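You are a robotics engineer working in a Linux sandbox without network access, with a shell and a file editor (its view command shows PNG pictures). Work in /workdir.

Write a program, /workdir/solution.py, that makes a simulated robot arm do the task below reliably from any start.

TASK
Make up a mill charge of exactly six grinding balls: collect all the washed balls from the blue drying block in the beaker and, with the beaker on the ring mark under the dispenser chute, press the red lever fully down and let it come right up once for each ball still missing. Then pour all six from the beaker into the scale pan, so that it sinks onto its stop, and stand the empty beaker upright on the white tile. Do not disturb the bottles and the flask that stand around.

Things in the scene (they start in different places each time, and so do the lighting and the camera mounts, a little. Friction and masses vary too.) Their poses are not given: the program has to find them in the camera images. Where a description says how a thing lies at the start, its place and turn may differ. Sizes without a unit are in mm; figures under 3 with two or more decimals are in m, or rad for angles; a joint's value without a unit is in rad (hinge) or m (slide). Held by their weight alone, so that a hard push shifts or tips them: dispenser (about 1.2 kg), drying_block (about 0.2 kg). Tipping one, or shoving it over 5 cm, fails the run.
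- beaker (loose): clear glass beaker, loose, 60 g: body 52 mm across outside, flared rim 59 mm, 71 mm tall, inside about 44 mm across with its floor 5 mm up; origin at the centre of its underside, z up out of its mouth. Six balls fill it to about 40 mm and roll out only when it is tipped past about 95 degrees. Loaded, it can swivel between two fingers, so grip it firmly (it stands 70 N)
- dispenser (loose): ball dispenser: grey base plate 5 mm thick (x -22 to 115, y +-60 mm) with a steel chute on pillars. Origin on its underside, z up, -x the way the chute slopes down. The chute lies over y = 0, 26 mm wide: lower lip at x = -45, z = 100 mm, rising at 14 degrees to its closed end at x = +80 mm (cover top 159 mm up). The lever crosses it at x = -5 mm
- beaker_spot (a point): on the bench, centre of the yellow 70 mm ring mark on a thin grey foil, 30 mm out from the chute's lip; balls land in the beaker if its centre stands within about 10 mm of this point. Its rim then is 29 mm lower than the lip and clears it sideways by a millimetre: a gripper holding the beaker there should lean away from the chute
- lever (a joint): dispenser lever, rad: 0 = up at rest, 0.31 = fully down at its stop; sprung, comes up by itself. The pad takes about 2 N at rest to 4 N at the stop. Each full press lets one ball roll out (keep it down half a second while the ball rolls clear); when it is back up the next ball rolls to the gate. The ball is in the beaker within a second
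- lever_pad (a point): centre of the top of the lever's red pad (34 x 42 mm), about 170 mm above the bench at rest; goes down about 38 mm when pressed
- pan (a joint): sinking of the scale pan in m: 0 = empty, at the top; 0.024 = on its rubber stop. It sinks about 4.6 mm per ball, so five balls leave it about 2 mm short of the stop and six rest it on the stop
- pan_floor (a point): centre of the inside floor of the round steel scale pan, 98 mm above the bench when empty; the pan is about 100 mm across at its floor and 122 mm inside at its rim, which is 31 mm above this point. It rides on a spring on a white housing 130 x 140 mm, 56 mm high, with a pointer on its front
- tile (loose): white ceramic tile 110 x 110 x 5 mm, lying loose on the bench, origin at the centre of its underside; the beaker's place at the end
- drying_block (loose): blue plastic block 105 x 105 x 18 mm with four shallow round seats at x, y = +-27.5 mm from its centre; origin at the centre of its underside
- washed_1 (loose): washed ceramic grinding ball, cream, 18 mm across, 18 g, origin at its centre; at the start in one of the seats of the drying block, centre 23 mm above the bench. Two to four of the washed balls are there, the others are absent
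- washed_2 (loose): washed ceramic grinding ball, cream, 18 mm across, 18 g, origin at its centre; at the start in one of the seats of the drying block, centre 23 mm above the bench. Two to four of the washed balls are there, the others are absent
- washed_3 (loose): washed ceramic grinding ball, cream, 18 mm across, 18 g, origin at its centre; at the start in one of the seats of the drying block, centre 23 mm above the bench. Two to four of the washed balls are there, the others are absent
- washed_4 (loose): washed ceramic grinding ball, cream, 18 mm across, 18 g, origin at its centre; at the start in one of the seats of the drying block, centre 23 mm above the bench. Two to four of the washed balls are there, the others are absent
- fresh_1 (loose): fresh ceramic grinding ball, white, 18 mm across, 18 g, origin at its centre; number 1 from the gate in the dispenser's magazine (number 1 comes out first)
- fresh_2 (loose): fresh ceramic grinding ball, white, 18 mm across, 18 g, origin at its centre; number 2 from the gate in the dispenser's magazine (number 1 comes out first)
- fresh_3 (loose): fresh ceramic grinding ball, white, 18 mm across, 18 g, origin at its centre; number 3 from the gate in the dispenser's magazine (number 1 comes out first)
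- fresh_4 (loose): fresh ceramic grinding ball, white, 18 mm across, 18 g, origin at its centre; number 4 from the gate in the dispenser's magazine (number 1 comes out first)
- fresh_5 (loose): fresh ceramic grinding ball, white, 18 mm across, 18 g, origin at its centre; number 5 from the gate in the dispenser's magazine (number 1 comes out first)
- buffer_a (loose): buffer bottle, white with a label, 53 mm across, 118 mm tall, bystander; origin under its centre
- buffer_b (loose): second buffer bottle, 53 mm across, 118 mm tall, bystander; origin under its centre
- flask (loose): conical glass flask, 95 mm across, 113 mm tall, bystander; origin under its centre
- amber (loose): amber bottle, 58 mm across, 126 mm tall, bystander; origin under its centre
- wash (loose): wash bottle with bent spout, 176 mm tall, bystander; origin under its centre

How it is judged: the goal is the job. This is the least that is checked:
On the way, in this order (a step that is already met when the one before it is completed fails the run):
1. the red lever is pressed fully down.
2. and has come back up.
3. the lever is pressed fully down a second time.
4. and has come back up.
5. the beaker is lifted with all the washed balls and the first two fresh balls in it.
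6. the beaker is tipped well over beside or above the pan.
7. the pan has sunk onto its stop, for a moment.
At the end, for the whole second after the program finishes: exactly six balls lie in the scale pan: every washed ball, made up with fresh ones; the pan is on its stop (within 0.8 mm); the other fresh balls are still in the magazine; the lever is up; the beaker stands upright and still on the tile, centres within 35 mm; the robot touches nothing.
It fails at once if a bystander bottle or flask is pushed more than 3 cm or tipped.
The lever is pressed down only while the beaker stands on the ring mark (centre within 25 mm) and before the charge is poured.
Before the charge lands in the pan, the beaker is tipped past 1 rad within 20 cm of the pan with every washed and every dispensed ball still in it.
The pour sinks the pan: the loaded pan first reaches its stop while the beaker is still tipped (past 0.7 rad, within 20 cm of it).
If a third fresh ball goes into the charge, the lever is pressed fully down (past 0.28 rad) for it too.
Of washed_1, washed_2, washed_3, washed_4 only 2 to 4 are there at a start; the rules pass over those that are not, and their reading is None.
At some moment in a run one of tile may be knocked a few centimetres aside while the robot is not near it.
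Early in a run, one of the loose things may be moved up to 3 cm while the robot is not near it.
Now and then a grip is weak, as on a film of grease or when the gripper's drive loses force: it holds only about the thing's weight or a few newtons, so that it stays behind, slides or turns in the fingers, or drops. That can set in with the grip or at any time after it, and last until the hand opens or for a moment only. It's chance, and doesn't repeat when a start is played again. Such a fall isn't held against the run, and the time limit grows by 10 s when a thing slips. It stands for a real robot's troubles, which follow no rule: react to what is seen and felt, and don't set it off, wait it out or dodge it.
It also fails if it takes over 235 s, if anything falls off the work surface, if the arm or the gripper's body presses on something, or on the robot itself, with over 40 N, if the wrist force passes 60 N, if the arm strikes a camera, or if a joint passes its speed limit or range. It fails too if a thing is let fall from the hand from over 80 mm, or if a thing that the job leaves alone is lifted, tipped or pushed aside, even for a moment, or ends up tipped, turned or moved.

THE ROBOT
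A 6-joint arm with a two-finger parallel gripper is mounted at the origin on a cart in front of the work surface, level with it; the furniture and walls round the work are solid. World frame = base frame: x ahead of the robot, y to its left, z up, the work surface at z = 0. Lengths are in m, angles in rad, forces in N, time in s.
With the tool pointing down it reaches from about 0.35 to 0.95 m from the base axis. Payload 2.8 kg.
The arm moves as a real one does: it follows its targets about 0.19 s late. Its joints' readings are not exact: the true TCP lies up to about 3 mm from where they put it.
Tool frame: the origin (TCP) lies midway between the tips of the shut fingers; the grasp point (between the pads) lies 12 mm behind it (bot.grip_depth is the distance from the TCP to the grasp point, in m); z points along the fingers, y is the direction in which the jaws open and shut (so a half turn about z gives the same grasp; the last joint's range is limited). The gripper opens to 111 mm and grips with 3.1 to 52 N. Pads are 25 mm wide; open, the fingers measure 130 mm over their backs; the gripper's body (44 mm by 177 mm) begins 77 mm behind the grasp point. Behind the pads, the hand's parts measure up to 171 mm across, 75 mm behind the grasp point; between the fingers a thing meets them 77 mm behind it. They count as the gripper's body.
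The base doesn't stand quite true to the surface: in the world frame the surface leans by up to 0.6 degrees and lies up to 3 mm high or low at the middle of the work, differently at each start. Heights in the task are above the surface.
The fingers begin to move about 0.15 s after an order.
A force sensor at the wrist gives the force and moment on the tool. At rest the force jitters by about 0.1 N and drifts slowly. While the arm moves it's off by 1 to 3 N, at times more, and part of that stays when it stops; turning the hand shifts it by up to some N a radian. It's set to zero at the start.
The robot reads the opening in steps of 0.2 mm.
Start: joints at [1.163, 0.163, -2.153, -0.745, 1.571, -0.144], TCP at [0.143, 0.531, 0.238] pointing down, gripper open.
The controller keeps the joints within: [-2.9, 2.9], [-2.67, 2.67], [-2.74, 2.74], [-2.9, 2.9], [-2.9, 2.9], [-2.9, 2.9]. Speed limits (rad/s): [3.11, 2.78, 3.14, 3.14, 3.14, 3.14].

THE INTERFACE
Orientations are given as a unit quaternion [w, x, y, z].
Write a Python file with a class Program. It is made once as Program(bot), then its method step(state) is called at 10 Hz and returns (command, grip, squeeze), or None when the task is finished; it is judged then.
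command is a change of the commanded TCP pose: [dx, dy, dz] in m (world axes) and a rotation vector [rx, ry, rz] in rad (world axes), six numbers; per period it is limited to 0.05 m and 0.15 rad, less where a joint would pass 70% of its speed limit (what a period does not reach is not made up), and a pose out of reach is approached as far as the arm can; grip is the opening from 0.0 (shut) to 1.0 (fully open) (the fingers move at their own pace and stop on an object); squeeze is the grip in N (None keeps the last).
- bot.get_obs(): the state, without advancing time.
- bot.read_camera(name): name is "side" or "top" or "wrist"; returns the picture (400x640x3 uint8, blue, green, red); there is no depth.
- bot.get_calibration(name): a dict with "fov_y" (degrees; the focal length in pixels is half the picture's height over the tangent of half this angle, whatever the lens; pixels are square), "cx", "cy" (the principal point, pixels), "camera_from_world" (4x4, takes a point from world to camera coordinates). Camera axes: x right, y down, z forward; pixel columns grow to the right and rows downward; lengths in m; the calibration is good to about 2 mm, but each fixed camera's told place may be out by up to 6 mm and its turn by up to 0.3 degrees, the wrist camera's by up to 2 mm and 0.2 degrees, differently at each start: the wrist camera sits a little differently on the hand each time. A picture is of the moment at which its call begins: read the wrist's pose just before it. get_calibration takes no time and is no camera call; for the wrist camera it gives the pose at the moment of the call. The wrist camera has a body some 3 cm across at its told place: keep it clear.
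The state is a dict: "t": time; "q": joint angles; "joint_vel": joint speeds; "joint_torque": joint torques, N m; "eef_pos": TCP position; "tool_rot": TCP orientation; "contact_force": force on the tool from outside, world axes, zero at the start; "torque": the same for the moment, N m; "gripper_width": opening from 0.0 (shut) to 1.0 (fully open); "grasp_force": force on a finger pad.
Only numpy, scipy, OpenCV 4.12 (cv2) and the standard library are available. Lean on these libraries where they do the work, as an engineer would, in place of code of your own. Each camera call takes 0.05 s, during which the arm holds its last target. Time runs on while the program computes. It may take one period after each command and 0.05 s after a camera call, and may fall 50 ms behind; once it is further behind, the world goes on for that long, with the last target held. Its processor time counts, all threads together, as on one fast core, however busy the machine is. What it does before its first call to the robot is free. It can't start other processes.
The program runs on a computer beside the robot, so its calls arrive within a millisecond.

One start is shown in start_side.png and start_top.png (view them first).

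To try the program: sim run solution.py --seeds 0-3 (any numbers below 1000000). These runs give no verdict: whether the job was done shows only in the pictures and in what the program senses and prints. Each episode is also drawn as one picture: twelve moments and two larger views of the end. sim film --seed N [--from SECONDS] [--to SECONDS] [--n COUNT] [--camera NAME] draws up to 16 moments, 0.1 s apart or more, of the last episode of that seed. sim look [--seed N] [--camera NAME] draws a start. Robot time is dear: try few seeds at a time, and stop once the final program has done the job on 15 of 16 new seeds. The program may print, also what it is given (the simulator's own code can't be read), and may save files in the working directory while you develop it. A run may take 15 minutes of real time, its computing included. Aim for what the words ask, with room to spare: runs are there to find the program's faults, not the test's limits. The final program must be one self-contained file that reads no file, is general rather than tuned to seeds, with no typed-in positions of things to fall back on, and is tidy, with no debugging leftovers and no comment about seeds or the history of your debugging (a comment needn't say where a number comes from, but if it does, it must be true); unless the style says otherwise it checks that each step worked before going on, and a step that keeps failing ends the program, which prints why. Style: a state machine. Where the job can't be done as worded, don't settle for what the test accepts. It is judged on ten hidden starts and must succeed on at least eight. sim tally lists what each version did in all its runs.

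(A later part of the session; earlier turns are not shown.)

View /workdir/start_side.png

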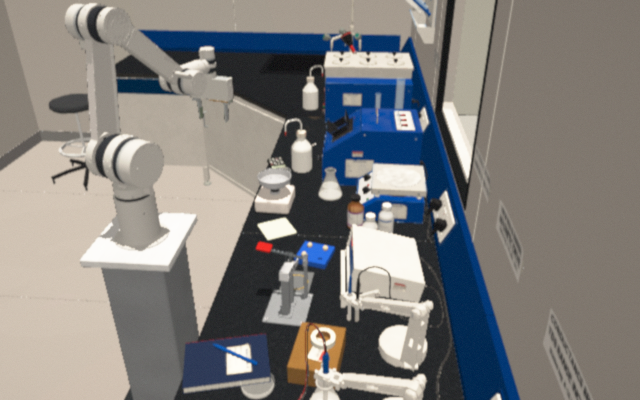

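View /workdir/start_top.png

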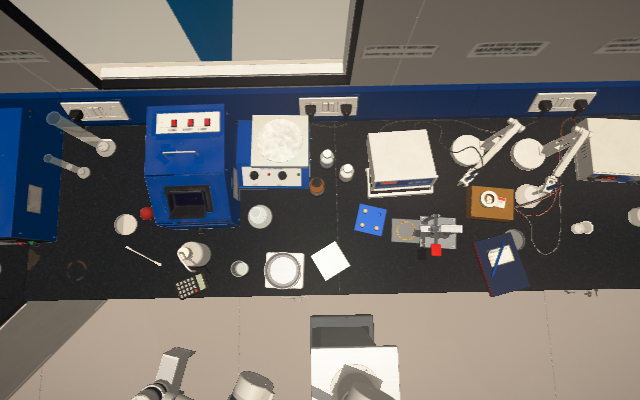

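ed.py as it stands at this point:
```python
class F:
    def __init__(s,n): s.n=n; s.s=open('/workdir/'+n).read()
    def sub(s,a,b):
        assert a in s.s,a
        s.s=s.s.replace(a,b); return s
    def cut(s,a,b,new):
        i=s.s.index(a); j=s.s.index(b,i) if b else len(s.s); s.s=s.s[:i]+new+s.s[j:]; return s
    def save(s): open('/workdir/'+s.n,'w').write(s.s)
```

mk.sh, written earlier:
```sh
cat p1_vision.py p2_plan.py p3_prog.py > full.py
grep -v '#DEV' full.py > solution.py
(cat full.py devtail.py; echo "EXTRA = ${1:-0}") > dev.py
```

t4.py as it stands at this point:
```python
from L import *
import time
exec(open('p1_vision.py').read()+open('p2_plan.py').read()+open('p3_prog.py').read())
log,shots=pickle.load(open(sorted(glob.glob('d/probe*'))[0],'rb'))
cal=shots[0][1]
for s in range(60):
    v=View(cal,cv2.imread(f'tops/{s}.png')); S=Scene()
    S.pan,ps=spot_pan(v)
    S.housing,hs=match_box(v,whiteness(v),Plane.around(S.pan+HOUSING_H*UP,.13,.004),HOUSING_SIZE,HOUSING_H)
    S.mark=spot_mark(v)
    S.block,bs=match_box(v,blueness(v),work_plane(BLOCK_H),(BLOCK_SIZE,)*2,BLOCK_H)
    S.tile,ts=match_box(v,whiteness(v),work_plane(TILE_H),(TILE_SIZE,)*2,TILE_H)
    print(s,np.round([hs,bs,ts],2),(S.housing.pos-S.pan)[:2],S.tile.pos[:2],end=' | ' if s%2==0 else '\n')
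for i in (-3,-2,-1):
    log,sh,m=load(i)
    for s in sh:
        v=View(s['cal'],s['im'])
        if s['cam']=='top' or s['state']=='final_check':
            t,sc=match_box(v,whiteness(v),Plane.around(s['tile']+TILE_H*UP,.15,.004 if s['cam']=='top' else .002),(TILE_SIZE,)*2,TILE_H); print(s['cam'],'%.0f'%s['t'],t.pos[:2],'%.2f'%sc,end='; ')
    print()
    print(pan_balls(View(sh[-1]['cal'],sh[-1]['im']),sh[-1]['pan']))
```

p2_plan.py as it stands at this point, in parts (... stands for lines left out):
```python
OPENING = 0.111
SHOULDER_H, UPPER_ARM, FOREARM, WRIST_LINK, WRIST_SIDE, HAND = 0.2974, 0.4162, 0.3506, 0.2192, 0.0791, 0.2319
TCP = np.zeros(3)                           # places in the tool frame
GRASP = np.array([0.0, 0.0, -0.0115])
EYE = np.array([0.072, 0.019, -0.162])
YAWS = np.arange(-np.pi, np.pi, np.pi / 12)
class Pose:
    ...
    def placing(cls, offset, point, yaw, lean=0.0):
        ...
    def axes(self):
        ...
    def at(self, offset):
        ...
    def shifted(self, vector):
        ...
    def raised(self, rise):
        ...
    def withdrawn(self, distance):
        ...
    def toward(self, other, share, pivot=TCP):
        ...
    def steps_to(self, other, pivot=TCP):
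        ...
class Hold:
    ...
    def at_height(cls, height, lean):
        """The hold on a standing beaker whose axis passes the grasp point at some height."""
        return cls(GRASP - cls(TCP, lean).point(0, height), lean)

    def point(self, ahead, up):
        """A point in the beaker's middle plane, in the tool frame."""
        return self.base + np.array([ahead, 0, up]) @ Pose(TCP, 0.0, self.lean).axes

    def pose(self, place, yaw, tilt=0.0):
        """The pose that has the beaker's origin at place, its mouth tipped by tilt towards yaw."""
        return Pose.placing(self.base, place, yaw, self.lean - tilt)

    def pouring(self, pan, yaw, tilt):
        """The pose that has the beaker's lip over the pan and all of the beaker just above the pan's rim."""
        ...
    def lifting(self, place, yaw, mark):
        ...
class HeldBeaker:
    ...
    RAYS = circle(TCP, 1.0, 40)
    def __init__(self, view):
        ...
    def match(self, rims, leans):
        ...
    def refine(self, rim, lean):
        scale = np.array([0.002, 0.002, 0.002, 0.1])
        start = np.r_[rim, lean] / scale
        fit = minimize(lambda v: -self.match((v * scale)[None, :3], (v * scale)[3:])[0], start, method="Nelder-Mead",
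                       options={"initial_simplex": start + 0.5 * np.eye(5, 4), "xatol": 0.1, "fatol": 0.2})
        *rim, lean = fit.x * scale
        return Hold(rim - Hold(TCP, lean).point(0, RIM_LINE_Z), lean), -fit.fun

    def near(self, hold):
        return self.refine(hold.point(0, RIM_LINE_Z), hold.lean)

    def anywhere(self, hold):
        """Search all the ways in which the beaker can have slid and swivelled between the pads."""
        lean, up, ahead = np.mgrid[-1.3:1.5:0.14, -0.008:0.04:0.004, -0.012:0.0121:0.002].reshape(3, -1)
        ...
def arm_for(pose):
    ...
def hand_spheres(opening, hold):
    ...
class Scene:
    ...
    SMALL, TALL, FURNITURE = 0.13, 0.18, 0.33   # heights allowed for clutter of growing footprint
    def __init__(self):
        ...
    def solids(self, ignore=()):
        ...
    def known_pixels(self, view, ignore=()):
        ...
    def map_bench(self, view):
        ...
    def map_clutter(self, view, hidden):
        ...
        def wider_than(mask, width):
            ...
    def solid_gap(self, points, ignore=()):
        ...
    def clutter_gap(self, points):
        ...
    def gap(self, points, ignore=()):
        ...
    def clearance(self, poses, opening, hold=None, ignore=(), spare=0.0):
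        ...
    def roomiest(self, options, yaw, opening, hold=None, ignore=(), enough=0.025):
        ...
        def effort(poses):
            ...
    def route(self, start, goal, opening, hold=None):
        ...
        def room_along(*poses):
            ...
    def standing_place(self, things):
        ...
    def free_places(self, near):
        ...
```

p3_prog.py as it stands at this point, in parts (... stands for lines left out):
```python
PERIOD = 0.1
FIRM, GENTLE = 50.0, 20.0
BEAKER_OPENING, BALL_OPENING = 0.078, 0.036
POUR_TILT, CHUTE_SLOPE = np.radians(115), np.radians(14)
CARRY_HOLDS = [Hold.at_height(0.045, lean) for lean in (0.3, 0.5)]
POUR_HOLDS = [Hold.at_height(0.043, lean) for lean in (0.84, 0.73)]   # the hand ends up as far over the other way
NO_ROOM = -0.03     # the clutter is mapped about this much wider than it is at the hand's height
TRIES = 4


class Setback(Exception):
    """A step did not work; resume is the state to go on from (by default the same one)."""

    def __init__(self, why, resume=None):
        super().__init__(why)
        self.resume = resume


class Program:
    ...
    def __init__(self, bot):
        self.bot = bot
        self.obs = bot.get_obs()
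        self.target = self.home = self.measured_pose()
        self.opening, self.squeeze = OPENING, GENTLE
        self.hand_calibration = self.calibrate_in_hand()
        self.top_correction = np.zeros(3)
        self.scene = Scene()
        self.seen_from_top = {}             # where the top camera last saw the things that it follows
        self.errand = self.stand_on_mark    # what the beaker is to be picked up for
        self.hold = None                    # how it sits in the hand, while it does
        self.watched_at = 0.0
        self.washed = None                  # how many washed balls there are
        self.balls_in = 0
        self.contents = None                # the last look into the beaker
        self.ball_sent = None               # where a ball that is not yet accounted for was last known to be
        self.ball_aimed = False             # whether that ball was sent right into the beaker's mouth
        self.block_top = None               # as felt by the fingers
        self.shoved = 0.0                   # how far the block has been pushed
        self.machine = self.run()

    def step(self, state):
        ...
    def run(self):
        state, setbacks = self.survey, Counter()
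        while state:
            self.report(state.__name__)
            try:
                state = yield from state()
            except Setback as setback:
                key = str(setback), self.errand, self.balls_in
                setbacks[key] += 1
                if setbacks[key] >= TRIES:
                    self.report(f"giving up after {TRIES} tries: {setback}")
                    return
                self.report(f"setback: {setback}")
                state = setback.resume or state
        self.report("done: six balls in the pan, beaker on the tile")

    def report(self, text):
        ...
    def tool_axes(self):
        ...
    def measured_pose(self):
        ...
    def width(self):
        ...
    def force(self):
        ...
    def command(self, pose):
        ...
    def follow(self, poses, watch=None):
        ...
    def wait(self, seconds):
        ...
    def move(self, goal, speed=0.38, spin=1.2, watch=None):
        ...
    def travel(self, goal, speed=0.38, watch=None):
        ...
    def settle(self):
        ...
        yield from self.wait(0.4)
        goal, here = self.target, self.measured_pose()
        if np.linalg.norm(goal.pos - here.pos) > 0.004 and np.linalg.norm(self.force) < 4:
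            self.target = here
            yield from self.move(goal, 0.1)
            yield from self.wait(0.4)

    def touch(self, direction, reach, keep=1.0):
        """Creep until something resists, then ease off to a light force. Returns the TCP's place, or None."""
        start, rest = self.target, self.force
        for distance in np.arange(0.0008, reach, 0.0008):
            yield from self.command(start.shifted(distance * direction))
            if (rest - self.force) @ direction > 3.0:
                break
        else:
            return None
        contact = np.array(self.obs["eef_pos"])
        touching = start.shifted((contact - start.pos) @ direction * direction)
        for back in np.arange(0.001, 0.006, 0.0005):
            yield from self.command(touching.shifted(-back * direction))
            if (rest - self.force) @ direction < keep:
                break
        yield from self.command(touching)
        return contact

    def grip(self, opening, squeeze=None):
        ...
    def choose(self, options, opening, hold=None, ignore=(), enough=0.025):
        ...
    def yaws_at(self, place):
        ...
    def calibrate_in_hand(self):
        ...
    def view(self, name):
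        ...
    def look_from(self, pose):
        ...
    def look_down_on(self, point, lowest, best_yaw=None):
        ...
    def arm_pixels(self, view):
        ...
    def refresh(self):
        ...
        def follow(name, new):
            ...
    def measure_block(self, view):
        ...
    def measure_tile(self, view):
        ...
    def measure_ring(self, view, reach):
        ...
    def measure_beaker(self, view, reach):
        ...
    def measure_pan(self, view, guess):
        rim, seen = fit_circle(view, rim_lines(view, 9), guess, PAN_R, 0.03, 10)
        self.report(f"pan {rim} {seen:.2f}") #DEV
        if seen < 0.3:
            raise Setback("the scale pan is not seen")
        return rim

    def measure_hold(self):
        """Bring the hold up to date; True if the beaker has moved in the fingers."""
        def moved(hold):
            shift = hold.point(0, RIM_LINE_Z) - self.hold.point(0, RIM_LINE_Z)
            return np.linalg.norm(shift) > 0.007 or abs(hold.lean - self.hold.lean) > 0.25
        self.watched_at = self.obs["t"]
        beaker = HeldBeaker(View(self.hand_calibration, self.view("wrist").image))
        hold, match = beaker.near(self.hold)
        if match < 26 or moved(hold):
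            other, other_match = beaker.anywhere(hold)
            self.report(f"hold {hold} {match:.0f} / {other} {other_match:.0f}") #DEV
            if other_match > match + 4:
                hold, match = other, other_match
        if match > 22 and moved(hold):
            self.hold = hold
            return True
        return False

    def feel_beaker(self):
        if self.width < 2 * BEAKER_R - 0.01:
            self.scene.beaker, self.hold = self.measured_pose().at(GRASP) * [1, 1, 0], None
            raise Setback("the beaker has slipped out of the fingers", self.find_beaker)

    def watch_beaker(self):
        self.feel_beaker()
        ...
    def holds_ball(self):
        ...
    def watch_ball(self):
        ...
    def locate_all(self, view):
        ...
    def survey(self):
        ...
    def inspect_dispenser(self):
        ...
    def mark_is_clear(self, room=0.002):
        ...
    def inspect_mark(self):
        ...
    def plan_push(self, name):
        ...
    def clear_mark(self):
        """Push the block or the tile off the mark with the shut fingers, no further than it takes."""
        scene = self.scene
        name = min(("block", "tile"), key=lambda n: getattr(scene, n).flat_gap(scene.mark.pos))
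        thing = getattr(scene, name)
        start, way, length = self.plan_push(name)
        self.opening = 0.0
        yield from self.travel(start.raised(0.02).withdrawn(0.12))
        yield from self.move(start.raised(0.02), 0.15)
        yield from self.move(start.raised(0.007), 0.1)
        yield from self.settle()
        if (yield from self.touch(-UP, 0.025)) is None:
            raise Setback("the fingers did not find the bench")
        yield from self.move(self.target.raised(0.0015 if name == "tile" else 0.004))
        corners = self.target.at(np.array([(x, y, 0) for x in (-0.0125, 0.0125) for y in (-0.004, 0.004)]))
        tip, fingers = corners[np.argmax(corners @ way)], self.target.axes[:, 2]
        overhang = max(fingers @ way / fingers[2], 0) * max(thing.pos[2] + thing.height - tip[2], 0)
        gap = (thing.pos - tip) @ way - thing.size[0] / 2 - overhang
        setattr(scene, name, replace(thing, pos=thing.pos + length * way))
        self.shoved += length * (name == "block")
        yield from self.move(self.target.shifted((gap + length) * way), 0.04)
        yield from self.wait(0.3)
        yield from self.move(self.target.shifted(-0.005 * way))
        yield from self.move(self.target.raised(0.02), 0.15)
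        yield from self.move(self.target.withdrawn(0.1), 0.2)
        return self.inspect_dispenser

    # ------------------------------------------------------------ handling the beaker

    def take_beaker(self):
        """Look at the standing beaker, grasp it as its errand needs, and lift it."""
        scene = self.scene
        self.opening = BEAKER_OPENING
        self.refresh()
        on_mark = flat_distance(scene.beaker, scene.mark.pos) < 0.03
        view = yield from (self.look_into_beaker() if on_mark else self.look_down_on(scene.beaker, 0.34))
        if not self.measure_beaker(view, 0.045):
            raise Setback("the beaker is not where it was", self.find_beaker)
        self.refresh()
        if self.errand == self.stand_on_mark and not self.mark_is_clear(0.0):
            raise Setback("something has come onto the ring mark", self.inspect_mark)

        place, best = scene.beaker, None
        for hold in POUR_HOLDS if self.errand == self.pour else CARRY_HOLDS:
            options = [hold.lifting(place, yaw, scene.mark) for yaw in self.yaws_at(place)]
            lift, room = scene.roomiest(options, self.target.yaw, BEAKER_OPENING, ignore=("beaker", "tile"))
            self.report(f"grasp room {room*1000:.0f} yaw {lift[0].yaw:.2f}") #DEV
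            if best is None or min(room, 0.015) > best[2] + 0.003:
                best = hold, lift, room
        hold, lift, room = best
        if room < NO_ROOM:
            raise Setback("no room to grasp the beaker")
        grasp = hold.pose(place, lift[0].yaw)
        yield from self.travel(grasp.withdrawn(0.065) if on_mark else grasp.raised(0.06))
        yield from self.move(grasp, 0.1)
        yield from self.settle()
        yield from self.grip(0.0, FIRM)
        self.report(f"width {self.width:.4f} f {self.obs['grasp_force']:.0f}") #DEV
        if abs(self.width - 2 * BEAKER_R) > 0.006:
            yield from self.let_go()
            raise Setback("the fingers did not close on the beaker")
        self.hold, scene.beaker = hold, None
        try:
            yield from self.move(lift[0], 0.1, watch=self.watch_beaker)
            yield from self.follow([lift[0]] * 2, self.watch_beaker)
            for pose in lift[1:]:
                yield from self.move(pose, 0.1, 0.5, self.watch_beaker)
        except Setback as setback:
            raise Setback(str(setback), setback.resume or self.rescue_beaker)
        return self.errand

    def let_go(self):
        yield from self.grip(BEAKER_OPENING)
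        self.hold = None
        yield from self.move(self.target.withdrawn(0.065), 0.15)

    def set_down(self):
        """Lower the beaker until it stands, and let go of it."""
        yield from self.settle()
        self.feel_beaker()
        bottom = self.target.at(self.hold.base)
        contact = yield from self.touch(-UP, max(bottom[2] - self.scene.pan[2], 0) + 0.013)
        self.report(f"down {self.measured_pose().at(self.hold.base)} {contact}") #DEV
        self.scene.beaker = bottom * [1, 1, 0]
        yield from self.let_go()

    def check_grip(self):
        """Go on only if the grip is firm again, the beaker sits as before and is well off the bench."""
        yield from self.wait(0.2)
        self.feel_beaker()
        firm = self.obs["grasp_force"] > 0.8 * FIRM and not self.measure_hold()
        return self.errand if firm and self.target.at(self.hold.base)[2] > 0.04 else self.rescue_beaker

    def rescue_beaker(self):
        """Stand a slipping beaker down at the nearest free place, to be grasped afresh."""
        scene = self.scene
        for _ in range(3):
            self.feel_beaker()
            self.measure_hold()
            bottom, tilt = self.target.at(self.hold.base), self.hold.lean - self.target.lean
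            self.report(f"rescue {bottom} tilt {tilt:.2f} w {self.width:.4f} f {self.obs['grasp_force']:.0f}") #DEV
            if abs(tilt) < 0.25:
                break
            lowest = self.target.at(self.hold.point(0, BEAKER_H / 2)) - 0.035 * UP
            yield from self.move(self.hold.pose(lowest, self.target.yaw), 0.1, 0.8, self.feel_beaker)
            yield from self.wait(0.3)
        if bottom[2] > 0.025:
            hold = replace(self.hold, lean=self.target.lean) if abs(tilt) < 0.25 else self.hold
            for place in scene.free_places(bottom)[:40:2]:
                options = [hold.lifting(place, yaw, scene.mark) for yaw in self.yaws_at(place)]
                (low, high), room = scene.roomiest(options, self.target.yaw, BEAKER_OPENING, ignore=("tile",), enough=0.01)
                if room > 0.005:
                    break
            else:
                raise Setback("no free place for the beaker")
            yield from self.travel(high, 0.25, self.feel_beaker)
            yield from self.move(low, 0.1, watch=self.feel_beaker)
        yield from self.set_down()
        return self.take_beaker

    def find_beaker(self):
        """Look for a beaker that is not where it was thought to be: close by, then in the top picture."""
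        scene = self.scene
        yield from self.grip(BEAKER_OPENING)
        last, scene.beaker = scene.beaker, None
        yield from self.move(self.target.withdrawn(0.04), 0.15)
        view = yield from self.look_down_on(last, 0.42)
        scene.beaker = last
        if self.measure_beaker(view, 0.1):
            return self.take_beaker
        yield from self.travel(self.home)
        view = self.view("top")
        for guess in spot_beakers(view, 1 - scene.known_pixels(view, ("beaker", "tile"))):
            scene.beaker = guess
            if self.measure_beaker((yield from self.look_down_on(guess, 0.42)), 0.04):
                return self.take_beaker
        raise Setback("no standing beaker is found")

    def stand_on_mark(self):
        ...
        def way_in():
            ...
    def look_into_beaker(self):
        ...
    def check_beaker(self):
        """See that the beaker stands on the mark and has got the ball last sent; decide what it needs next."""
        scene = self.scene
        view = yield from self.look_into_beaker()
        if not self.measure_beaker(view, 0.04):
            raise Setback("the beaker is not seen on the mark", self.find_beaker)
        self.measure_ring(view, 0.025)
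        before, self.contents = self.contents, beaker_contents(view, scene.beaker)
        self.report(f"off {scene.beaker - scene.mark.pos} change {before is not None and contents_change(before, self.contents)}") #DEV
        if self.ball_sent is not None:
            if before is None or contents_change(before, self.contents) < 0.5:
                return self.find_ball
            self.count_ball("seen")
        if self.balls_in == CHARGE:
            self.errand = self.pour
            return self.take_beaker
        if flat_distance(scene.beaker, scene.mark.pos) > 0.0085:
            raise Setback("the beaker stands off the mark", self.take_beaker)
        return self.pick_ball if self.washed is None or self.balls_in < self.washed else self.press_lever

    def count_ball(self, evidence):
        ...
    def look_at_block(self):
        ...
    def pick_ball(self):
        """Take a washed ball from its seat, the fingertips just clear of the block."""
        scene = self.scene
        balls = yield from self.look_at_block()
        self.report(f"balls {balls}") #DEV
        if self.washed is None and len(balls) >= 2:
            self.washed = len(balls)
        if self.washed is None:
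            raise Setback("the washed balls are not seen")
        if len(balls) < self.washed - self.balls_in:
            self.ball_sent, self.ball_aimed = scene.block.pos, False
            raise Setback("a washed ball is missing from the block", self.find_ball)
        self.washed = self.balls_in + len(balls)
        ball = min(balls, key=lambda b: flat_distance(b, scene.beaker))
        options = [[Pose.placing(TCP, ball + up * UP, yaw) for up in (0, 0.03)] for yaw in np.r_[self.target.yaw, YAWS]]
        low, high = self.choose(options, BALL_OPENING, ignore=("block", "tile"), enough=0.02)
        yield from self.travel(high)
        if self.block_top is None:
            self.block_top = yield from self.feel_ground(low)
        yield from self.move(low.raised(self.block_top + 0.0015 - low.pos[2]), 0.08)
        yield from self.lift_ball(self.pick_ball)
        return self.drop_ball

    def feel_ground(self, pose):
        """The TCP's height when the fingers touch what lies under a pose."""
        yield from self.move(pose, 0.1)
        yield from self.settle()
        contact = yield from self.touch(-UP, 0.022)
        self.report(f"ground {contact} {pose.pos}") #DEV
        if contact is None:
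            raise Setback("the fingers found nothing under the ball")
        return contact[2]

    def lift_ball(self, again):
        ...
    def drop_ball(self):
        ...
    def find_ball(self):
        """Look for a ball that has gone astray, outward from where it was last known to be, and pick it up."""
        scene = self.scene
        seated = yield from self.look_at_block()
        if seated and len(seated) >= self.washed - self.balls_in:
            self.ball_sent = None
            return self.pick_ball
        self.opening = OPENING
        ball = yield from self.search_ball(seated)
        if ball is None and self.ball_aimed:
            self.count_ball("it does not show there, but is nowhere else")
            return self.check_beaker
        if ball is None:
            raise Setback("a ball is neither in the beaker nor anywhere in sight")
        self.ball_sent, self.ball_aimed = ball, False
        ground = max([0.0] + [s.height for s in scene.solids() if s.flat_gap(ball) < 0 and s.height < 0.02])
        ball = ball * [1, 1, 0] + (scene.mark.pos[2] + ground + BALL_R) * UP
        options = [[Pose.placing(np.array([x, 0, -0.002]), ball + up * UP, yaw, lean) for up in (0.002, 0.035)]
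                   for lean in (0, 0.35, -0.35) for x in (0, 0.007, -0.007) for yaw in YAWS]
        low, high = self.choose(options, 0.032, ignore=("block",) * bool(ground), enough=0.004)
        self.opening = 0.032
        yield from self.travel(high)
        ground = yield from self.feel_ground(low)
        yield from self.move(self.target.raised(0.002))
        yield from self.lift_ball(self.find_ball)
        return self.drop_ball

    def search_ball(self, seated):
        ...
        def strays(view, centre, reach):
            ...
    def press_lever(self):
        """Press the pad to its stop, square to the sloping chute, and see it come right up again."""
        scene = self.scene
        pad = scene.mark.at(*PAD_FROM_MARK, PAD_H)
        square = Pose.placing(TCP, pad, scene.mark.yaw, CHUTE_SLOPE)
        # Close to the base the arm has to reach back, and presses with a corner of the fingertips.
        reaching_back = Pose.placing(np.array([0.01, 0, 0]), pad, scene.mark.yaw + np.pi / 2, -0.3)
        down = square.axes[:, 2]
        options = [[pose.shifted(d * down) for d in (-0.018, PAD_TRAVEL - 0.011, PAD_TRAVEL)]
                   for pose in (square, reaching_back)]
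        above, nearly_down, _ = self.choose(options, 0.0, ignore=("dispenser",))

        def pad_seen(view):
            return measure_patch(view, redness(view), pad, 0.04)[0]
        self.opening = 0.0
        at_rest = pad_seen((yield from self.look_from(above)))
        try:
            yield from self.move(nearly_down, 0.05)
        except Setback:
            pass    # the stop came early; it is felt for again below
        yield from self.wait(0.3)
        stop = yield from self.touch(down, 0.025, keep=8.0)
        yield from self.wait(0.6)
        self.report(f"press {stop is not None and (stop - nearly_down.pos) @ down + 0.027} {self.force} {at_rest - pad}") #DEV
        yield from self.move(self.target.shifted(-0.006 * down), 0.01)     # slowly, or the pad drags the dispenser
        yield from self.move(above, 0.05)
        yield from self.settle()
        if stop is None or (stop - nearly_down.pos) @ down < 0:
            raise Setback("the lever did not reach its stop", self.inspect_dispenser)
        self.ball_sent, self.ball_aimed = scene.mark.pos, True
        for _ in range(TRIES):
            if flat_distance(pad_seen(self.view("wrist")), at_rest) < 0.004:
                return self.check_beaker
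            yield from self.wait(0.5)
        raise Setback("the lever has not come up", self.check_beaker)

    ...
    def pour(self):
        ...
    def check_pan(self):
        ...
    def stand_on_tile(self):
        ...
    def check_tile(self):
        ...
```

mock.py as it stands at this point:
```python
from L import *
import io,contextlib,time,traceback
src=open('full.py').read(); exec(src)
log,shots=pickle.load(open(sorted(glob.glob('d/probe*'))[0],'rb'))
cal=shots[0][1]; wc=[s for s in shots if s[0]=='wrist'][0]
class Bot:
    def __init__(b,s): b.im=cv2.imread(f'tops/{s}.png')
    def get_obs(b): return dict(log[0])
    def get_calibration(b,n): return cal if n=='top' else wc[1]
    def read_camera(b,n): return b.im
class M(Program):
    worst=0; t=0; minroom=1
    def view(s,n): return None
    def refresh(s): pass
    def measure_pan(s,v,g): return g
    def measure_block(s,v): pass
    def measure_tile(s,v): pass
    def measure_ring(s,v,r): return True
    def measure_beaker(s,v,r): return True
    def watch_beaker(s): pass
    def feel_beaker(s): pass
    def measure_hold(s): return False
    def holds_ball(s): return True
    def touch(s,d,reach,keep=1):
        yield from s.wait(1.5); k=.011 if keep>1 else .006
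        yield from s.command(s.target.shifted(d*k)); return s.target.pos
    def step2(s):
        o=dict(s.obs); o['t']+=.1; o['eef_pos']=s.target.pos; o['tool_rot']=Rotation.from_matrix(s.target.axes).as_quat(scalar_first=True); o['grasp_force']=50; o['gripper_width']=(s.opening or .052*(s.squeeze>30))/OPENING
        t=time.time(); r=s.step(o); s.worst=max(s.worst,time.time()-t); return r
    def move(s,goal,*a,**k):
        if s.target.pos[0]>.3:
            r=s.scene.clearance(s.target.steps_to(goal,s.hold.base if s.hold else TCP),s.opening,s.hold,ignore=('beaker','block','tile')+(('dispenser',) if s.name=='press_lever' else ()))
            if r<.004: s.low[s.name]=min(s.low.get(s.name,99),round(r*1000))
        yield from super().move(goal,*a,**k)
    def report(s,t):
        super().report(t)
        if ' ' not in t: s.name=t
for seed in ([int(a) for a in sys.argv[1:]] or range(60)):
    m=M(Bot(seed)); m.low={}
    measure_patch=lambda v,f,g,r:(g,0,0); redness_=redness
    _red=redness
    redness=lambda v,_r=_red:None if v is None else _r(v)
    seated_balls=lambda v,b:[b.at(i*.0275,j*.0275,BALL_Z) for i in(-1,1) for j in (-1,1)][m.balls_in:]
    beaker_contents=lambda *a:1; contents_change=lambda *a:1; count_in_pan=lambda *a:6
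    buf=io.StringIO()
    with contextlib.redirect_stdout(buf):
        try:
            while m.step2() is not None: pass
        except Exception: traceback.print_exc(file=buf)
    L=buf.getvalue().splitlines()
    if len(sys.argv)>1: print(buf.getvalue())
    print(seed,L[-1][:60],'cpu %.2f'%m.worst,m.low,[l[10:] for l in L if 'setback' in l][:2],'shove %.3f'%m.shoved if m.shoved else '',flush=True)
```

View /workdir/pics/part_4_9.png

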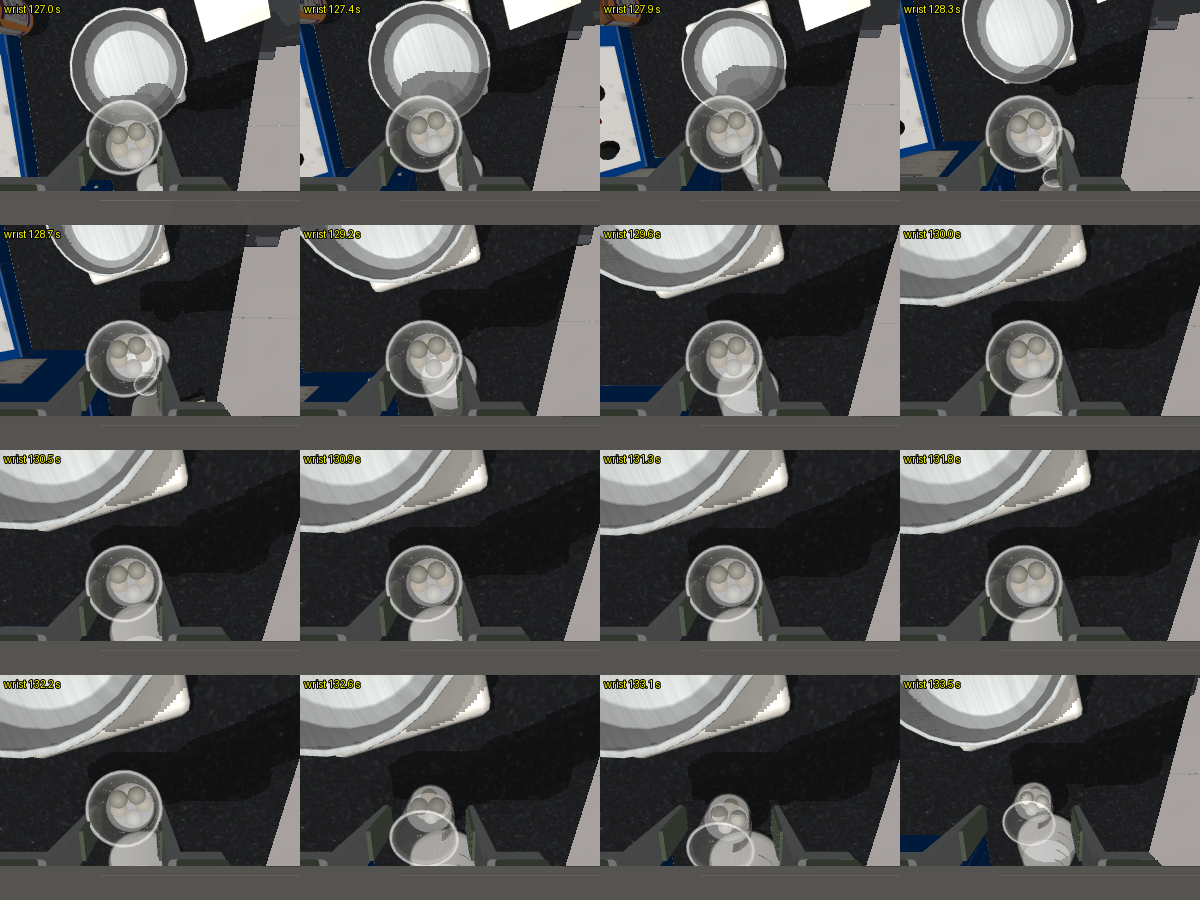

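```bash
cd /workdir; python3 - <<'E'
from ed import F
f=F('p2_plan.py')
f.sub('''    def pose(self, place''','''    def differs(self, other):
        shift = other.point(0, RIM_LINE_Z) - self.point(0, RIM_LINE_Z)
        return np.linalg.norm(shift) > 0.007 or abs(other.lean - self.lean) > 0.22

    def pose(self, place''')
f.sub('''    def near(self, hold):''','''    def match_at(self, hold):
        return self.match(hold.point(0, RIM_LINE_Z)[None], np.array([hold.lean]))[0]

    def near(self, hold):''')
f.save()
f=F('p3_prog.py')
f.sub("TRIES = 4","TRIES = 5")
f.sub("state = setback.resume or state","state = setback.resume or (self.rescue_beaker if self.hold else state)")
f.sub('''resume is the state to go on from (by default the same one)."""''','''resume is the state to go on from.
    By default the state is tried again, but a beaker in the hand is stood down first."""''')
f.sub("        self.watched_at = 0.0\n","        self.hold_seen = None               # the same, as the wrist camera last saw it\n        self.watched_at = 0.0\n")
f.sub("def touch(self, direction, reach, keep=1.0):","def touch(self, direction, reach, speed=0.006, keep=1.0):").sub("np.arange(0.0008, reach, 0.0008)","np.arange(speed * PERIOD, reach, speed * PERIOD)").sub("np.arange(0.001, 0.006, 0.0005)","np.arange(0.002, 0.006, 0.0005)")
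f.sub("self.touch(-UP, 0.025)) is None","self.touch(-UP, 0.025, 0.004)) is None").sub("start.raised(0.007), 0.1","start.raised(0.004), 0.1")
f.sub("def feel_ground(self, pose):","def feel_ground(self, pose, speed):").sub("self.touch(-UP, 0.022)","self.touch(-UP, 0.022, speed)").sub("self.block_top = yield from self.feel_ground(low)","self.block_top = yield from self.feel_ground(low, 0.006)").sub("        ground = yield from self.feel_ground(low)\n","        yield from self.feel_ground(low, 0.004)\n")
f.sub("self.touch(down, 0.025, keep=8.0)","self.touch(down, 0.025, 0.008, keep=8.0)")
f.cut("    def measure_hold","    def feel_beaker",'''    def measure_hold(self):
        """Look at the beaker in the hand; True if it has moved in the fingers, whereupon the hold is corrected."""
        self.watched_at = self.obs["t"]
        beaker = HeldBeaker(View(self.hand_calibration, self.view("wrist").image))
        unmoved = beaker.match_at(self.hold_seen)
        if unmoved > 30:
            return False
        fits = [beaker.near(self.hold_seen)]
        if fits[0][1] < 28 or self.hold.differs(fits[0][0]):
            fits.append(beaker.anywhere(self.hold_seen))
        hold, match = max(fits, key=lambda fit: fit[1])
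        if len(fits) > 1: self.report(f"hold {unmoved:.0f} " + " / ".join(f"{h.base} {h.lean:.2f} {m:.0f}" for h, m in fits)) #DEV
        if match < max(22, unmoved + 5):
            return False
        self.hold_seen, moved = hold, self.hold.differs(hold)
        if moved:
            self.hold = hold
        return moved

''')
f.cut("        place, best = scene.beaker, None","        grasp = hold.pose",'''        place = scene.beaker
        hold, lift, room = self.plan_grasp(place, self.holds_for_errand())
        next_state = self.errand
        if room < -0.005 and self.errand == self.pour:      # move it first to where the hand can lean
            upright = self.plan_grasp(place, CARRY_HOLDS)
            if upright[2] > room + 0.005:
                (hold, lift, room), next_state = upright, self.rescue_beaker
        self.report(f"grasp room {room*1000:.0f} yaw {lift[0].yaw:.2f} lean {hold.lean:.2f}") #DEV
        if room < NO_ROOM:
            raise Setback("no room to grasp the beaker")
''')
f.sub('''    def take_beaker(self):''','''    def holds_for_errand(self):
        return POUR_HOLDS if self.errand == self.pour else CARRY_HOLDS

    def plan_grasp(self, place, holds):
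        """The first of some holds that has room at a place, or else the roomiest: hold, lifting poses, room."""
        plans = []
        for hold in holds:
            options = [hold.lifting(place, yaw, self.scene.mark) for yaw in self.yaws_at(place)]
            plans.append((hold, *self.scene.roomiest(options, self.target.yaw, BEAKER_OPENING, ignore=("beaker", "tile"))))
            if plans[-1][2] > 0.012:
                break
        return max(plans, key=lambda plan: plan[2])

    def take_beaker(self):''')
f.cut("        self.hold, scene.beaker = hold, None","    def set_down",'''        self.hold = self.hold_seen = hold
        scene.beaker = None
        yield from self.move(lift[0], 0.1, watch=self.watch_beaker)
        yield from self.follow([lift[0]] * 2, self.watch_beaker)
        for pose in lift[1:]:
            yield from self.move(pose, 0.1, 0.5, self.watch_beaker)
        return next_state

    def let_go(self):
        yield from self.grip(BEAKER_OPENING)
        self.hold = None
        try:
            yield from self.move(self.target.withdrawn(0.065), 0.15)
        except Setback as setback:
            raise Setback(str(setback), self.take_beaker)

''')
f.cut("    def rescue_beaker","    def find_beaker",'''    def straighten_beaker(self):
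        """Wait until the beaker has stopped swinging in the fingers, and turn the hand to bring it upright."""
        for _ in range(6):
            yield from self.follow([self.target] * 3, self.feel_beaker)
            if self.measure_hold():
                continue
            self.hold = self.hold_seen
            self.report(f"rescue {self.target.at(self.hold.base)} tilt {self.hold.lean - self.target.lean:.2f} w {self.width:.4f} f {self.obs['grasp_force']:.0f}") #DEV
            if abs(self.hold.lean - self.target.lean) < 0.2:
                return
            bottom = self.target.at(self.hold.point(0, BEAKER_H / 2)) - 0.024 * UP
            yield from self.move(self.hold.pose(bottom, self.target.yaw), 0.1, 0.8, self.feel_beaker)

    def rescue_beaker(self):
        """Stand the beaker down, at the nearest place that has room to grasp it afresh."""
        scene = self.scene
        yield from self.straighten_beaker()
        bottom = self.target.at(self.hold.base)
        if bottom[2] > 0.025:
            for place in scene.free_places(bottom)[:150:3]:
                _, (_, high), room = self.plan_grasp(place, [self.hold])
                if room > 0.008 and self.plan_grasp(place, self.holds_for_errand()[:1])[2] > 0.008:
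                    break
            else:
                raise Setback("no free place for the beaker")
            yield from self.travel(high, 0.25, self.feel_beaker)
            yield from self.straighten_beaker()
            low = self.hold.pose(place + (scene.pan[2] + 0.01) * UP, self.target.yaw)
            yield from self.move(low, 0.1, watch=self.feel_beaker)
        yield from self.set_down()
        return self.take_beaker

''')
f.sub('''            if before is None or contents_change(before, self.contents) < 0.5:
                return self.find_ball
''','''            changed = before is not None and contents_change(before, self.contents) > 0.5
            if not (changed and self.ball_aimed):
                self.ball_aimed |= changed
                return self.find_ball
''').sub("self.count_ball(\"it does not show there, but is nowhere else\")","self.count_ball(\"it went that way and is nowhere else\")").sub("# whether that ball was sent right into the beaker's mouth","# whether there is reason to think that it went into the beaker")
f.save()
E
sh mk.sh; sed -i 's/def touch(s,d,reach,keep=1)/def touch(s,d,reach,speed=0,keep=1)/' mock.py; python3 mock.py 55 13 19 57| grep cpu; sim run dev.py --seeds 100-107 > o.txt; cat > brief.sh <<'E'
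grep -E 'seed .*: |peaks|^    id|setback|giving|done|rescue|hold |stray|moved|pan balls|sunk|stands|Trace|Error|nowhere|push' ${1:-o.txt} | cut -c1-190
E
sh brief.sh
```

```text
55  130.7 s  done: six balls in the pan, beaker on the tile cpu 0.62 {} ['setback: no room at the tile for a hand that leans so far'] 
13  126.5 s  done: six balls in the pan, beaker on the tile cpu 0.63 {} [] 
19  131.7 s  done: six balls in the pan, beaker on the tile cpu 0.63 {'stand_on_mark': -14, 'check_beaker': -14, 'drop_ball': -8, 'take_beaker': -14, 'pour': 2} [] 
57  126.1 s  done: six balls in the pan, beaker on the tile cpu 0.63 {'stand_on_mark': 1, 'check_beaker': -5, 'drop_ball': -5, 'take_beaker': 1} [] 
seed 100: ran (202.8 s, 1.65 s of it while the program computed)
  peaks (forces smoothed over 0.04 s; joint_speed as a share of its limit): {'wrist_N': 15.27, 'joint_speed': 0.47}
    id 1799227083977
     110.9 s  hold 24 [-0.0345 -0.001   0.018 ] 0.85 25 / [ 0.0049 -0.0031  0.0475] 0.08 28
     111.6 s  hold 25 [-0.0345 -0.0011  0.0185] 0.85 26 / [ 0.0064 -0.0023  0.0444] 0.08 27
     112.2 s  hold 24 [-0.0343 -0.0009  0.018 ] 0.85 24 / [-0.0018 -0.0028  0.0531] -0.03 24
     112.9 s  hold 24 [-0.0343 -0.0009  0.018 ] 0.85 25 / [ 0.0009 -0.0058  0.0525] 0.08 30
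     112.9 s  setback: the beaker has moved in the fingers
     112.9 s  rescue_beaker
     113.2 s  rescue [0.5025 0.3431 0.1516] tilt 1.25 w 0.0506 f 50
     116.0 s  hold 25 [ 0.0028 -0.0063  0.053 ] 0.06 27 / [-0.0289 -0.0015  0.027 ] 0.71 39
     116.3 s  rescue [0.4979 0.3424 0.1617] tilt 0.63 w 0.0506 f 50
     117.9 s  rescue [0.4925 0.3221 0.1663] tilt 0.00 w 0.0506 f 50
     120.0 s  rescue [0.49  0.392 0.045] tilt 0.00 w 0.0506 f 50
     125.1 s  the tile has moved
     137.4 s  hold 21 [-0.0307 -0.0014  0.0228] 0.72 22 / [ 0.007  -0.0017  0.0348] 0.11 28
     137.4 s  setback: the beaker has moved in the fingers
     137.4 s  rescue_beaker
     137.8 s  rescue [0.4573 0.3319 0.1327] tilt 0.95 w 0.0506 f 47
     139.9 s  rescue [0.4637 0.3074 0.1246] tilt 0.04 w 0.0506 f 47
     142.2 s  rescue [0.522 0.376 0.045] tilt 0.00 w 0.0506 f 47
     159.8 s  hold 22 [-0.0291 -0.0013  0.0221] 0.68 22 / [ 0.0056 -0.002   0.0333] 0.11 28
     159.8 s  setback: the beaker has moved in the fingers
     159.8 s  rescue_beaker
     160.1 s  rescue [0.4577 0.3317 0.1347] tilt 0.93 w 0.0506 f 48
     162.3 s  rescue [0.4634 0.3061 0.1298] tilt 0.03 w 0.0506 f 48
     164.5 s  rescue [0.522 0.376 0.045] tilt 0.00 w 0.0506 f 48
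     181.1 s  hold 25 [-0.0308 -0.0013  0.0202] 0.73 25 / [ 0.0049 -0.0003  0.0333] 0.11 30
     181.1 s  setback: the beaker has moved in the fingers
     181.1 s  rescue_beaker
     181.4 s  rescue [0.4561 0.3312 0.1362] tilt 0.86 w 0.0506 f 45
     183.5 s  rescue [0.4631 0.3053 0.1355] tilt 0.00 w 0.0506 f 45
     185.6 s  rescue [0.522 0.376 0.045] tilt 0.00 w 0.0506 f 45
     201.4 s  hold 22 [-0.0315 -0.0012  0.0195] 0.76 23 / [ 0.0069 -0.0012  0.0372] 0.09 29
     201.4 s  giving up after 5 tries: the beaker has moved in the fingers
seed 101: ran (220.25 s, 1.6 s of it while the program computed)
  peaks (forces smoothed over 0.04 s; joint_speed as a share of its limit): {'wrist_N': 15.52, 'joint_speed': 0.34}
    id 1799227083846
     112.2 s  hold 27 [-0.0367 -0.0006  0.0159] 0.89 27 / [ 0.0054 -0.002   0.0415] 0.13 31
     112.8 s  hold 25 [-0.0361 -0.0006  0.0171] 0.87 26 / [-0.0389 -0.0001  0.0112] 0.95 27
     113.5 s  hold 25 [-0.0371 -0.0006  0.016 ] 0.89 26 / [ 0.0026 -0.0019  0.0434] 0.15 32
     113.5 s  setback: the beaker has moved in the fingers
     113.5 s  rescue_beaker
     113.8 s  rescue [0.4418 0.2765 0.1499] tilt 1.32 w 0.0504 f 50
     116.7 s  hold 19 [ 0.0068 -0.0014  0.04  ] 0.14 21 / [-0.0342 -0.0006  0.0195] 0.84 44
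     117.0 s  rescue [0.4405 0.2821 0.1527] tilt 0.69 w 0.0504 f 50
     118.7 s  rescue [0.4405 0.2595 0.156 ] tilt 0.00 w 0.0504 f 50
     120.5 s  rescue [0.474 0.312 0.045] tilt 0.00 w 0.0504 f 50
     125.6 s  the tile has moved
     139.4 s  hold 27 [-0.0299 -0.001   0.0234] 0.76 27 / [ 0.0057 -0.0016  0.0422] 0.13 30
     140.1 s  hold 26 [-0.0299 -0.0009  0.0234] 0.76 26 / [ 0.0056 -0.0016  0.042 ] 0.13 31
     140.1 s  setback: the beaker has moved in the fingers
     140.1 s  rescue_beaker
     140.4 s  rescue [0.4415 0.274  0.1477] tilt 1.30 w 0.0506 f 50
     143.3 s  hold 21 [ 0.0062 -0.0018  0.0439] 0.10 22 / [-0.0321 -0.0006  0.018 ] 0.84 44
     143.6 s  rescue [0.4405 0.2803 0.1524] tilt 0.71 w 0.0506 f 50
     145.4 s  rescue [0.4405 0.2572 0.1553] tilt 0.00 w 0.0506 f 50
     147.1 s  rescue [0.474 0.312 0.045] tilt 0.00 w 0.0506 f 50
     165.7 s  hold 26 [-0.0353 -0.0004  0.0165] 0.86 28 / [ 0.0059 -0.0015  0.0408] 0.13 31
     166.3 s  hold 24 [-0.0351 -0.0002  0.0158] 0.87 26 / [0.007  0.0017 0.0335] 0.10 30
     166.3 s  setback: the beaker has moved in the fingers
     166.3 s  rescue_beaker
     166.7 s  rescue [0.4382 0.2657 0.1498] tilt 1.26 w 0.0506 f 49
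     169.4 s  hold 19 [0.0106 0.0017 0.0346] 0.05 23 / [-0.0342 -0.0004  0.0167] 0.86 43
     169.8 s  rescue [0.4403 0.2744 0.1492] tilt 0.77 w 0.0506 f 49
     171.6 s  rescue [0.4403 0.2497 0.1508] tilt 0.00 w 0.0506 f 49
     173.4 s  rescue [0.474 0.312 0.045] tilt 0.00 w 0.0506 f 49
     191.9 s  hold 26 [-0.035  -0.0004  0.0172] 0.86 28 / [ 0.0055 -0.0016  0.0423] 0.12 30
     192.6 s  hold 24 [-0.0354 -0.0003  0.0162] 0.87 26 / [0.0069 0.0015 0.0338] 0.10 30
     192.6 s  setback: the beaker has moved in the fingers
     192.6 s  rescue_beaker
     192.9 s  rescue [0.4384 0.266  0.1498] tilt 1.26 w 0.0506 f 50
     195.7 s  hold 19 [ 0.0093 -0.0005  0.0409] 0.05 25 / [-0.0346 -0.0004  0.0151] 0.88 44
     196.0 s  rescue [0.4403 0.2752 0.151 ] tilt 0.78 w 0.0506 f 50
     197.9 s  rescue [0.4403 0.2501 0.1521] tilt 0.00 w 0.0506 f 50
     199.6 s  rescue [0.474 0.312 0.045] tilt 0.00 w 0.0506 f 50
     218.2 s  hold 27 [-0.0352 -0.0004  0.017 ] 0.86 28 / [ 0.0059 -0.0016  0.0409] 0.12 31
     218.8 s  hold 25 [-0.035  -0.0002  0.0156] 0.87 26 / [0.0071 0.0017 0.0332] 0.10 30
     218.8 s  giving up after 5 tries: the beaker has moved in the fingers
seed 102: ran (12.84 s, 1.29 s of it while the program computed)
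  peaks (forces smoothed over 0.04 s; joint_speed as a share of its limit): {'wrist_N': 1.15, 'joint_speed': 0.28}
    id 1799227083963
       6.5 s  setback: the ring mark and the lever are not seen
       7.7 s  setback: the ring mark and the lever are not seen
       9.0 s  setback: the ring mark and the lever are not seen
      10.2 s  setback: the ring mark and the lever are not seen
      11.5 s  giving up after 5 tries: the ring mark and the lever are not seen
seed 103: ran (163.03 s, 1.53 s of it while the program computed)
  peaks (forces smoothed over 0.04 s; joint_speed as a share of its limit): {'wrist_N': 16.84, 'joint_speed': 0.44}
    id 1799227083803
     121.4 s  hold 24 [-0.0322 -0.0007  0.0317] 0.75 42 / [-0.0319 -0.0007  0.0319] 0.74 42
     121.4 s  setback: the beaker has moved in the fingers
     121.4 s  rescue_beaker
     121.7 s  rescue [ 0.4298 -0.1329  0.1559] tilt 0.73 w 0.0502 f 49
     123.5 s  rescue [ 0.4189 -0.1539  0.1584] tilt 0.00 w 0.0502 f 49
     124.9 s  rescue [ 0.538 -0.184  0.045] tilt 0.00 w 0.0502 f 49
    pan balls [0.93, 0.91, 0.91, 0.73, 0.7, 0.63, 0.27, 0.26]
     151.7 s  6 balls seen in the pan, which has sunk 24.1 mm
     151.7 s  the tile has moved
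     161.6 s  the beaker stands 2 mm from the tile's centre
     161.6 s  done: six balls in the pan, beaker on the tile
seed 104: ran (162.27 s, 1.62 s of it while the program computed)
  peaks (forces smoothed over 0.04 s; joint_speed as a share of its limit): {'wrist_N': 15.54, 'joint_speed': 0.49}
    id 1799227108827
     107.3 s  stray [0.349 0.634 0.014] []
     108.3 s  stray [0.37  0.581 0.014] []
     111.1 s  ball 5 is in the beaker (it went that way and is nowhere else)
     141.8 s  hold 25 [-0.0332 -0.0015  0.0232] 0.79 28 / [-0.0321 -0.0013  0.0198] 0.80 25
     142.4 s  hold 24 [-0.0326 -0.0015  0.0227] 0.78 28 / [-0.0326 -0.0016  0.0228] 0.78 28
     144.4 s  hold 23 [-0.0351 -0.0012  0.0185] 0.85 25 / [-0.0268 -0.0021  0.0297] 0.66 26
    pan balls [0.94, 0.94, 0.82, 0.77, 0.71, 0.71, 0.24, 0.22]
     147.2 s  6 balls seen in the pan, which has sunk 24.1 mm
     160.8 s  the beaker stands 10 mm from the tile's centre
     160.8 s  done: six balls in the pan, beaker on the tile
seed 105: ran (215.67 s, 1.62 s of it while the program computed)
  peaks (forces smoothed over 0.04 s; joint_speed as a share of its limit): {'wrist_N': 13.7, 'joint_speed': 0.38}
    id 1799227341256
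      16.2 s  setback: the grip on the beaker is weak
     111.7 s  hold 23 [-0.0364  0.0009  0.016 ] 0.87 23 / [0.0017 0.0003 0.0413] 0.17 30
     111.7 s  setback: the beaker has moved in the fingers
     111.7 s  rescue_beaker
     112.1 s  rescue [0.4876 0.3233 0.1489] tilt 1.18 w 0.0504 f 50
     114.7 s  hold 25 [0.0039 0.0008 0.0436] 0.12 28 / [-0.0344  0.001   0.0193] 0.84 45
     115.1 s  rescue [0.487  0.3297 0.1537] tilt 0.67 w 0.0504 f 50
     116.7 s  rescue [0.487  0.3078 0.1576] tilt 0.00 w 0.0504 f 50
     118.6 s  rescue [0.474 0.36  0.045] tilt 0.00 w 0.0504 f 50
     123.5 s  the tile has moved
     136.0 s  hold 27 [-0.031   0.0008  0.0194] 0.80 28 / [ 0.0084 -0.      0.0413] 0.08 32
     136.6 s  hold 27 [-0.0312  0.0008  0.0191] 0.80 27 / [ 0.0083 -0.0001  0.0423] 0.07 32
     136.6 s  setback: the beaker has moved in the fingers
     136.6 s  rescue_beaker
     137.0 s  rescue [0.5084 0.3214 0.1491] tilt 1.21 w 0.0504 f 51
     139.6 s  rescue [0.4998 0.2893 0.1376] tilt 0.00 w 0.0504 f 51
     143.0 s  rescue [0.522 0.408 0.045] tilt 0.00 w 0.0504 f 51
     150.0 s  setback: the beaker is not where it was
     162.1 s  setback: no standing beaker is found
     175.0 s  setback: no standing beaker is found
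     187.2 s  setback: no standing beaker is found
     201.3 s  setback: no standing beaker is found
     214.3 s  giving up after 5 tries: no standing beaker is found
seed 106: ran (150.59 s, 1.49 s of it while the program computed)
  peaks (forces smoothed over 0.04 s; joint_speed as a share of its limit): {'wrist_N': 19.23, 'joint_speed': 0.38}
    id 1799227344086
       8.1 s  setback: something lies on the ring mark
       8.1 s  push [(np.float64(0.018), np.float64(-1.570796326794898), 0.55, array([0., 1., 0.]), np.float64(0.012)), (np.float64(0.004), np.float64(-1.5707963267948961), 0, array([ 1., -0.
     113.7 s  setback: the grip on the beaker is weak
     113.9 s  rescue_beaker
     114.2 s  rescue [ 0.5394 -0.1807  0.0009] tilt 0.00 w 0.0502 f 50
     132.6 s  hold 26 [-0.0342 -0.      0.017 ] 0.85 27 / [ 0.0269 -0.0004  0.0168] -0.98 29
     133.2 s  hold 24 [-0.0345 -0.0002  0.0172] 0.85 24 / [-0.0345 -0.0002  0.0168] 0.85 24
     133.9 s  hold 24 [-0.0346 -0.0003  0.0166] 0.86 24 / [-0.0344 -0.0003  0.017 ] 0.85 24
     134.5 s  hold 24 [-0.0322 -0.      0.0202] 0.80 25 / [-0.0317 -0.0001  0.0201] 0.79 25
     135.2 s  hold 24 [-0.032  -0.      0.0204] 0.79 25 / [-0.0317 -0.0001  0.0201] 0.79 25
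     135.8 s  hold 25 [-0.034  -0.      0.0173] 0.84 25 / [-0.0317  0.      0.0201] 0.80 25
    pan balls [0.97, 0.96, 0.95, 0.86, 0.85, 0.82, 0.35, 0.31]
     138.4 s  6 balls seen in the pan, which has sunk 23.9 mm
     138.4 s  the tile has moved
     149.1 s  the beaker stands 2 mm from the tile's centre
     149.1 s  done: six balls in the pan, beaker on the tile
seed 107: ran (135.38 s, 1.63 s of it while the program computed)
  peaks (forces smoothed over 0.04 s; joint_speed as a share of its limit): {'wrist_N': 12.16, 'joint_speed': 0.51}
    id 1799227430376
      27.9 s  the tile has moved
     118.4 s  hold 21 [-0.0275 -0.0013  0.0297] 0.68 24 / [-0.0323 -0.0008  0.021 ] 0.81 34
    pan balls [0.97, 0.97, 0.92, 0.91, 0.89, 0.84, 0.43, 0.31]
     124.5 s  6 balls seen in the pan, which has sunk 23.8 mm
     133.9 s  the beaker stands 3 mm from the tile's centre
     133.9 s  done: six balls in the pan, beaker on the tile
seed 100 drawn, picture: /workdir/pics/film_26_100.png
seed 101 drawn, picture: /workdir/pics/film_26_101.png
seed 102 drawn, picture: /workdir/pics/film_26_102.png
seed 103 drawn, picture: /workdir/pics/film_26_103.png
seed 104 drawn, picture: /workdir/pics/film_26_104.png
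seed 105 drawn, picture: /workdir/pics/film_26_105.png
seed 106 drawn, picture: /workdir/pics/film_26_106.png
seed 107 drawn, picture: /workdir/pics/film_26_107.png
```

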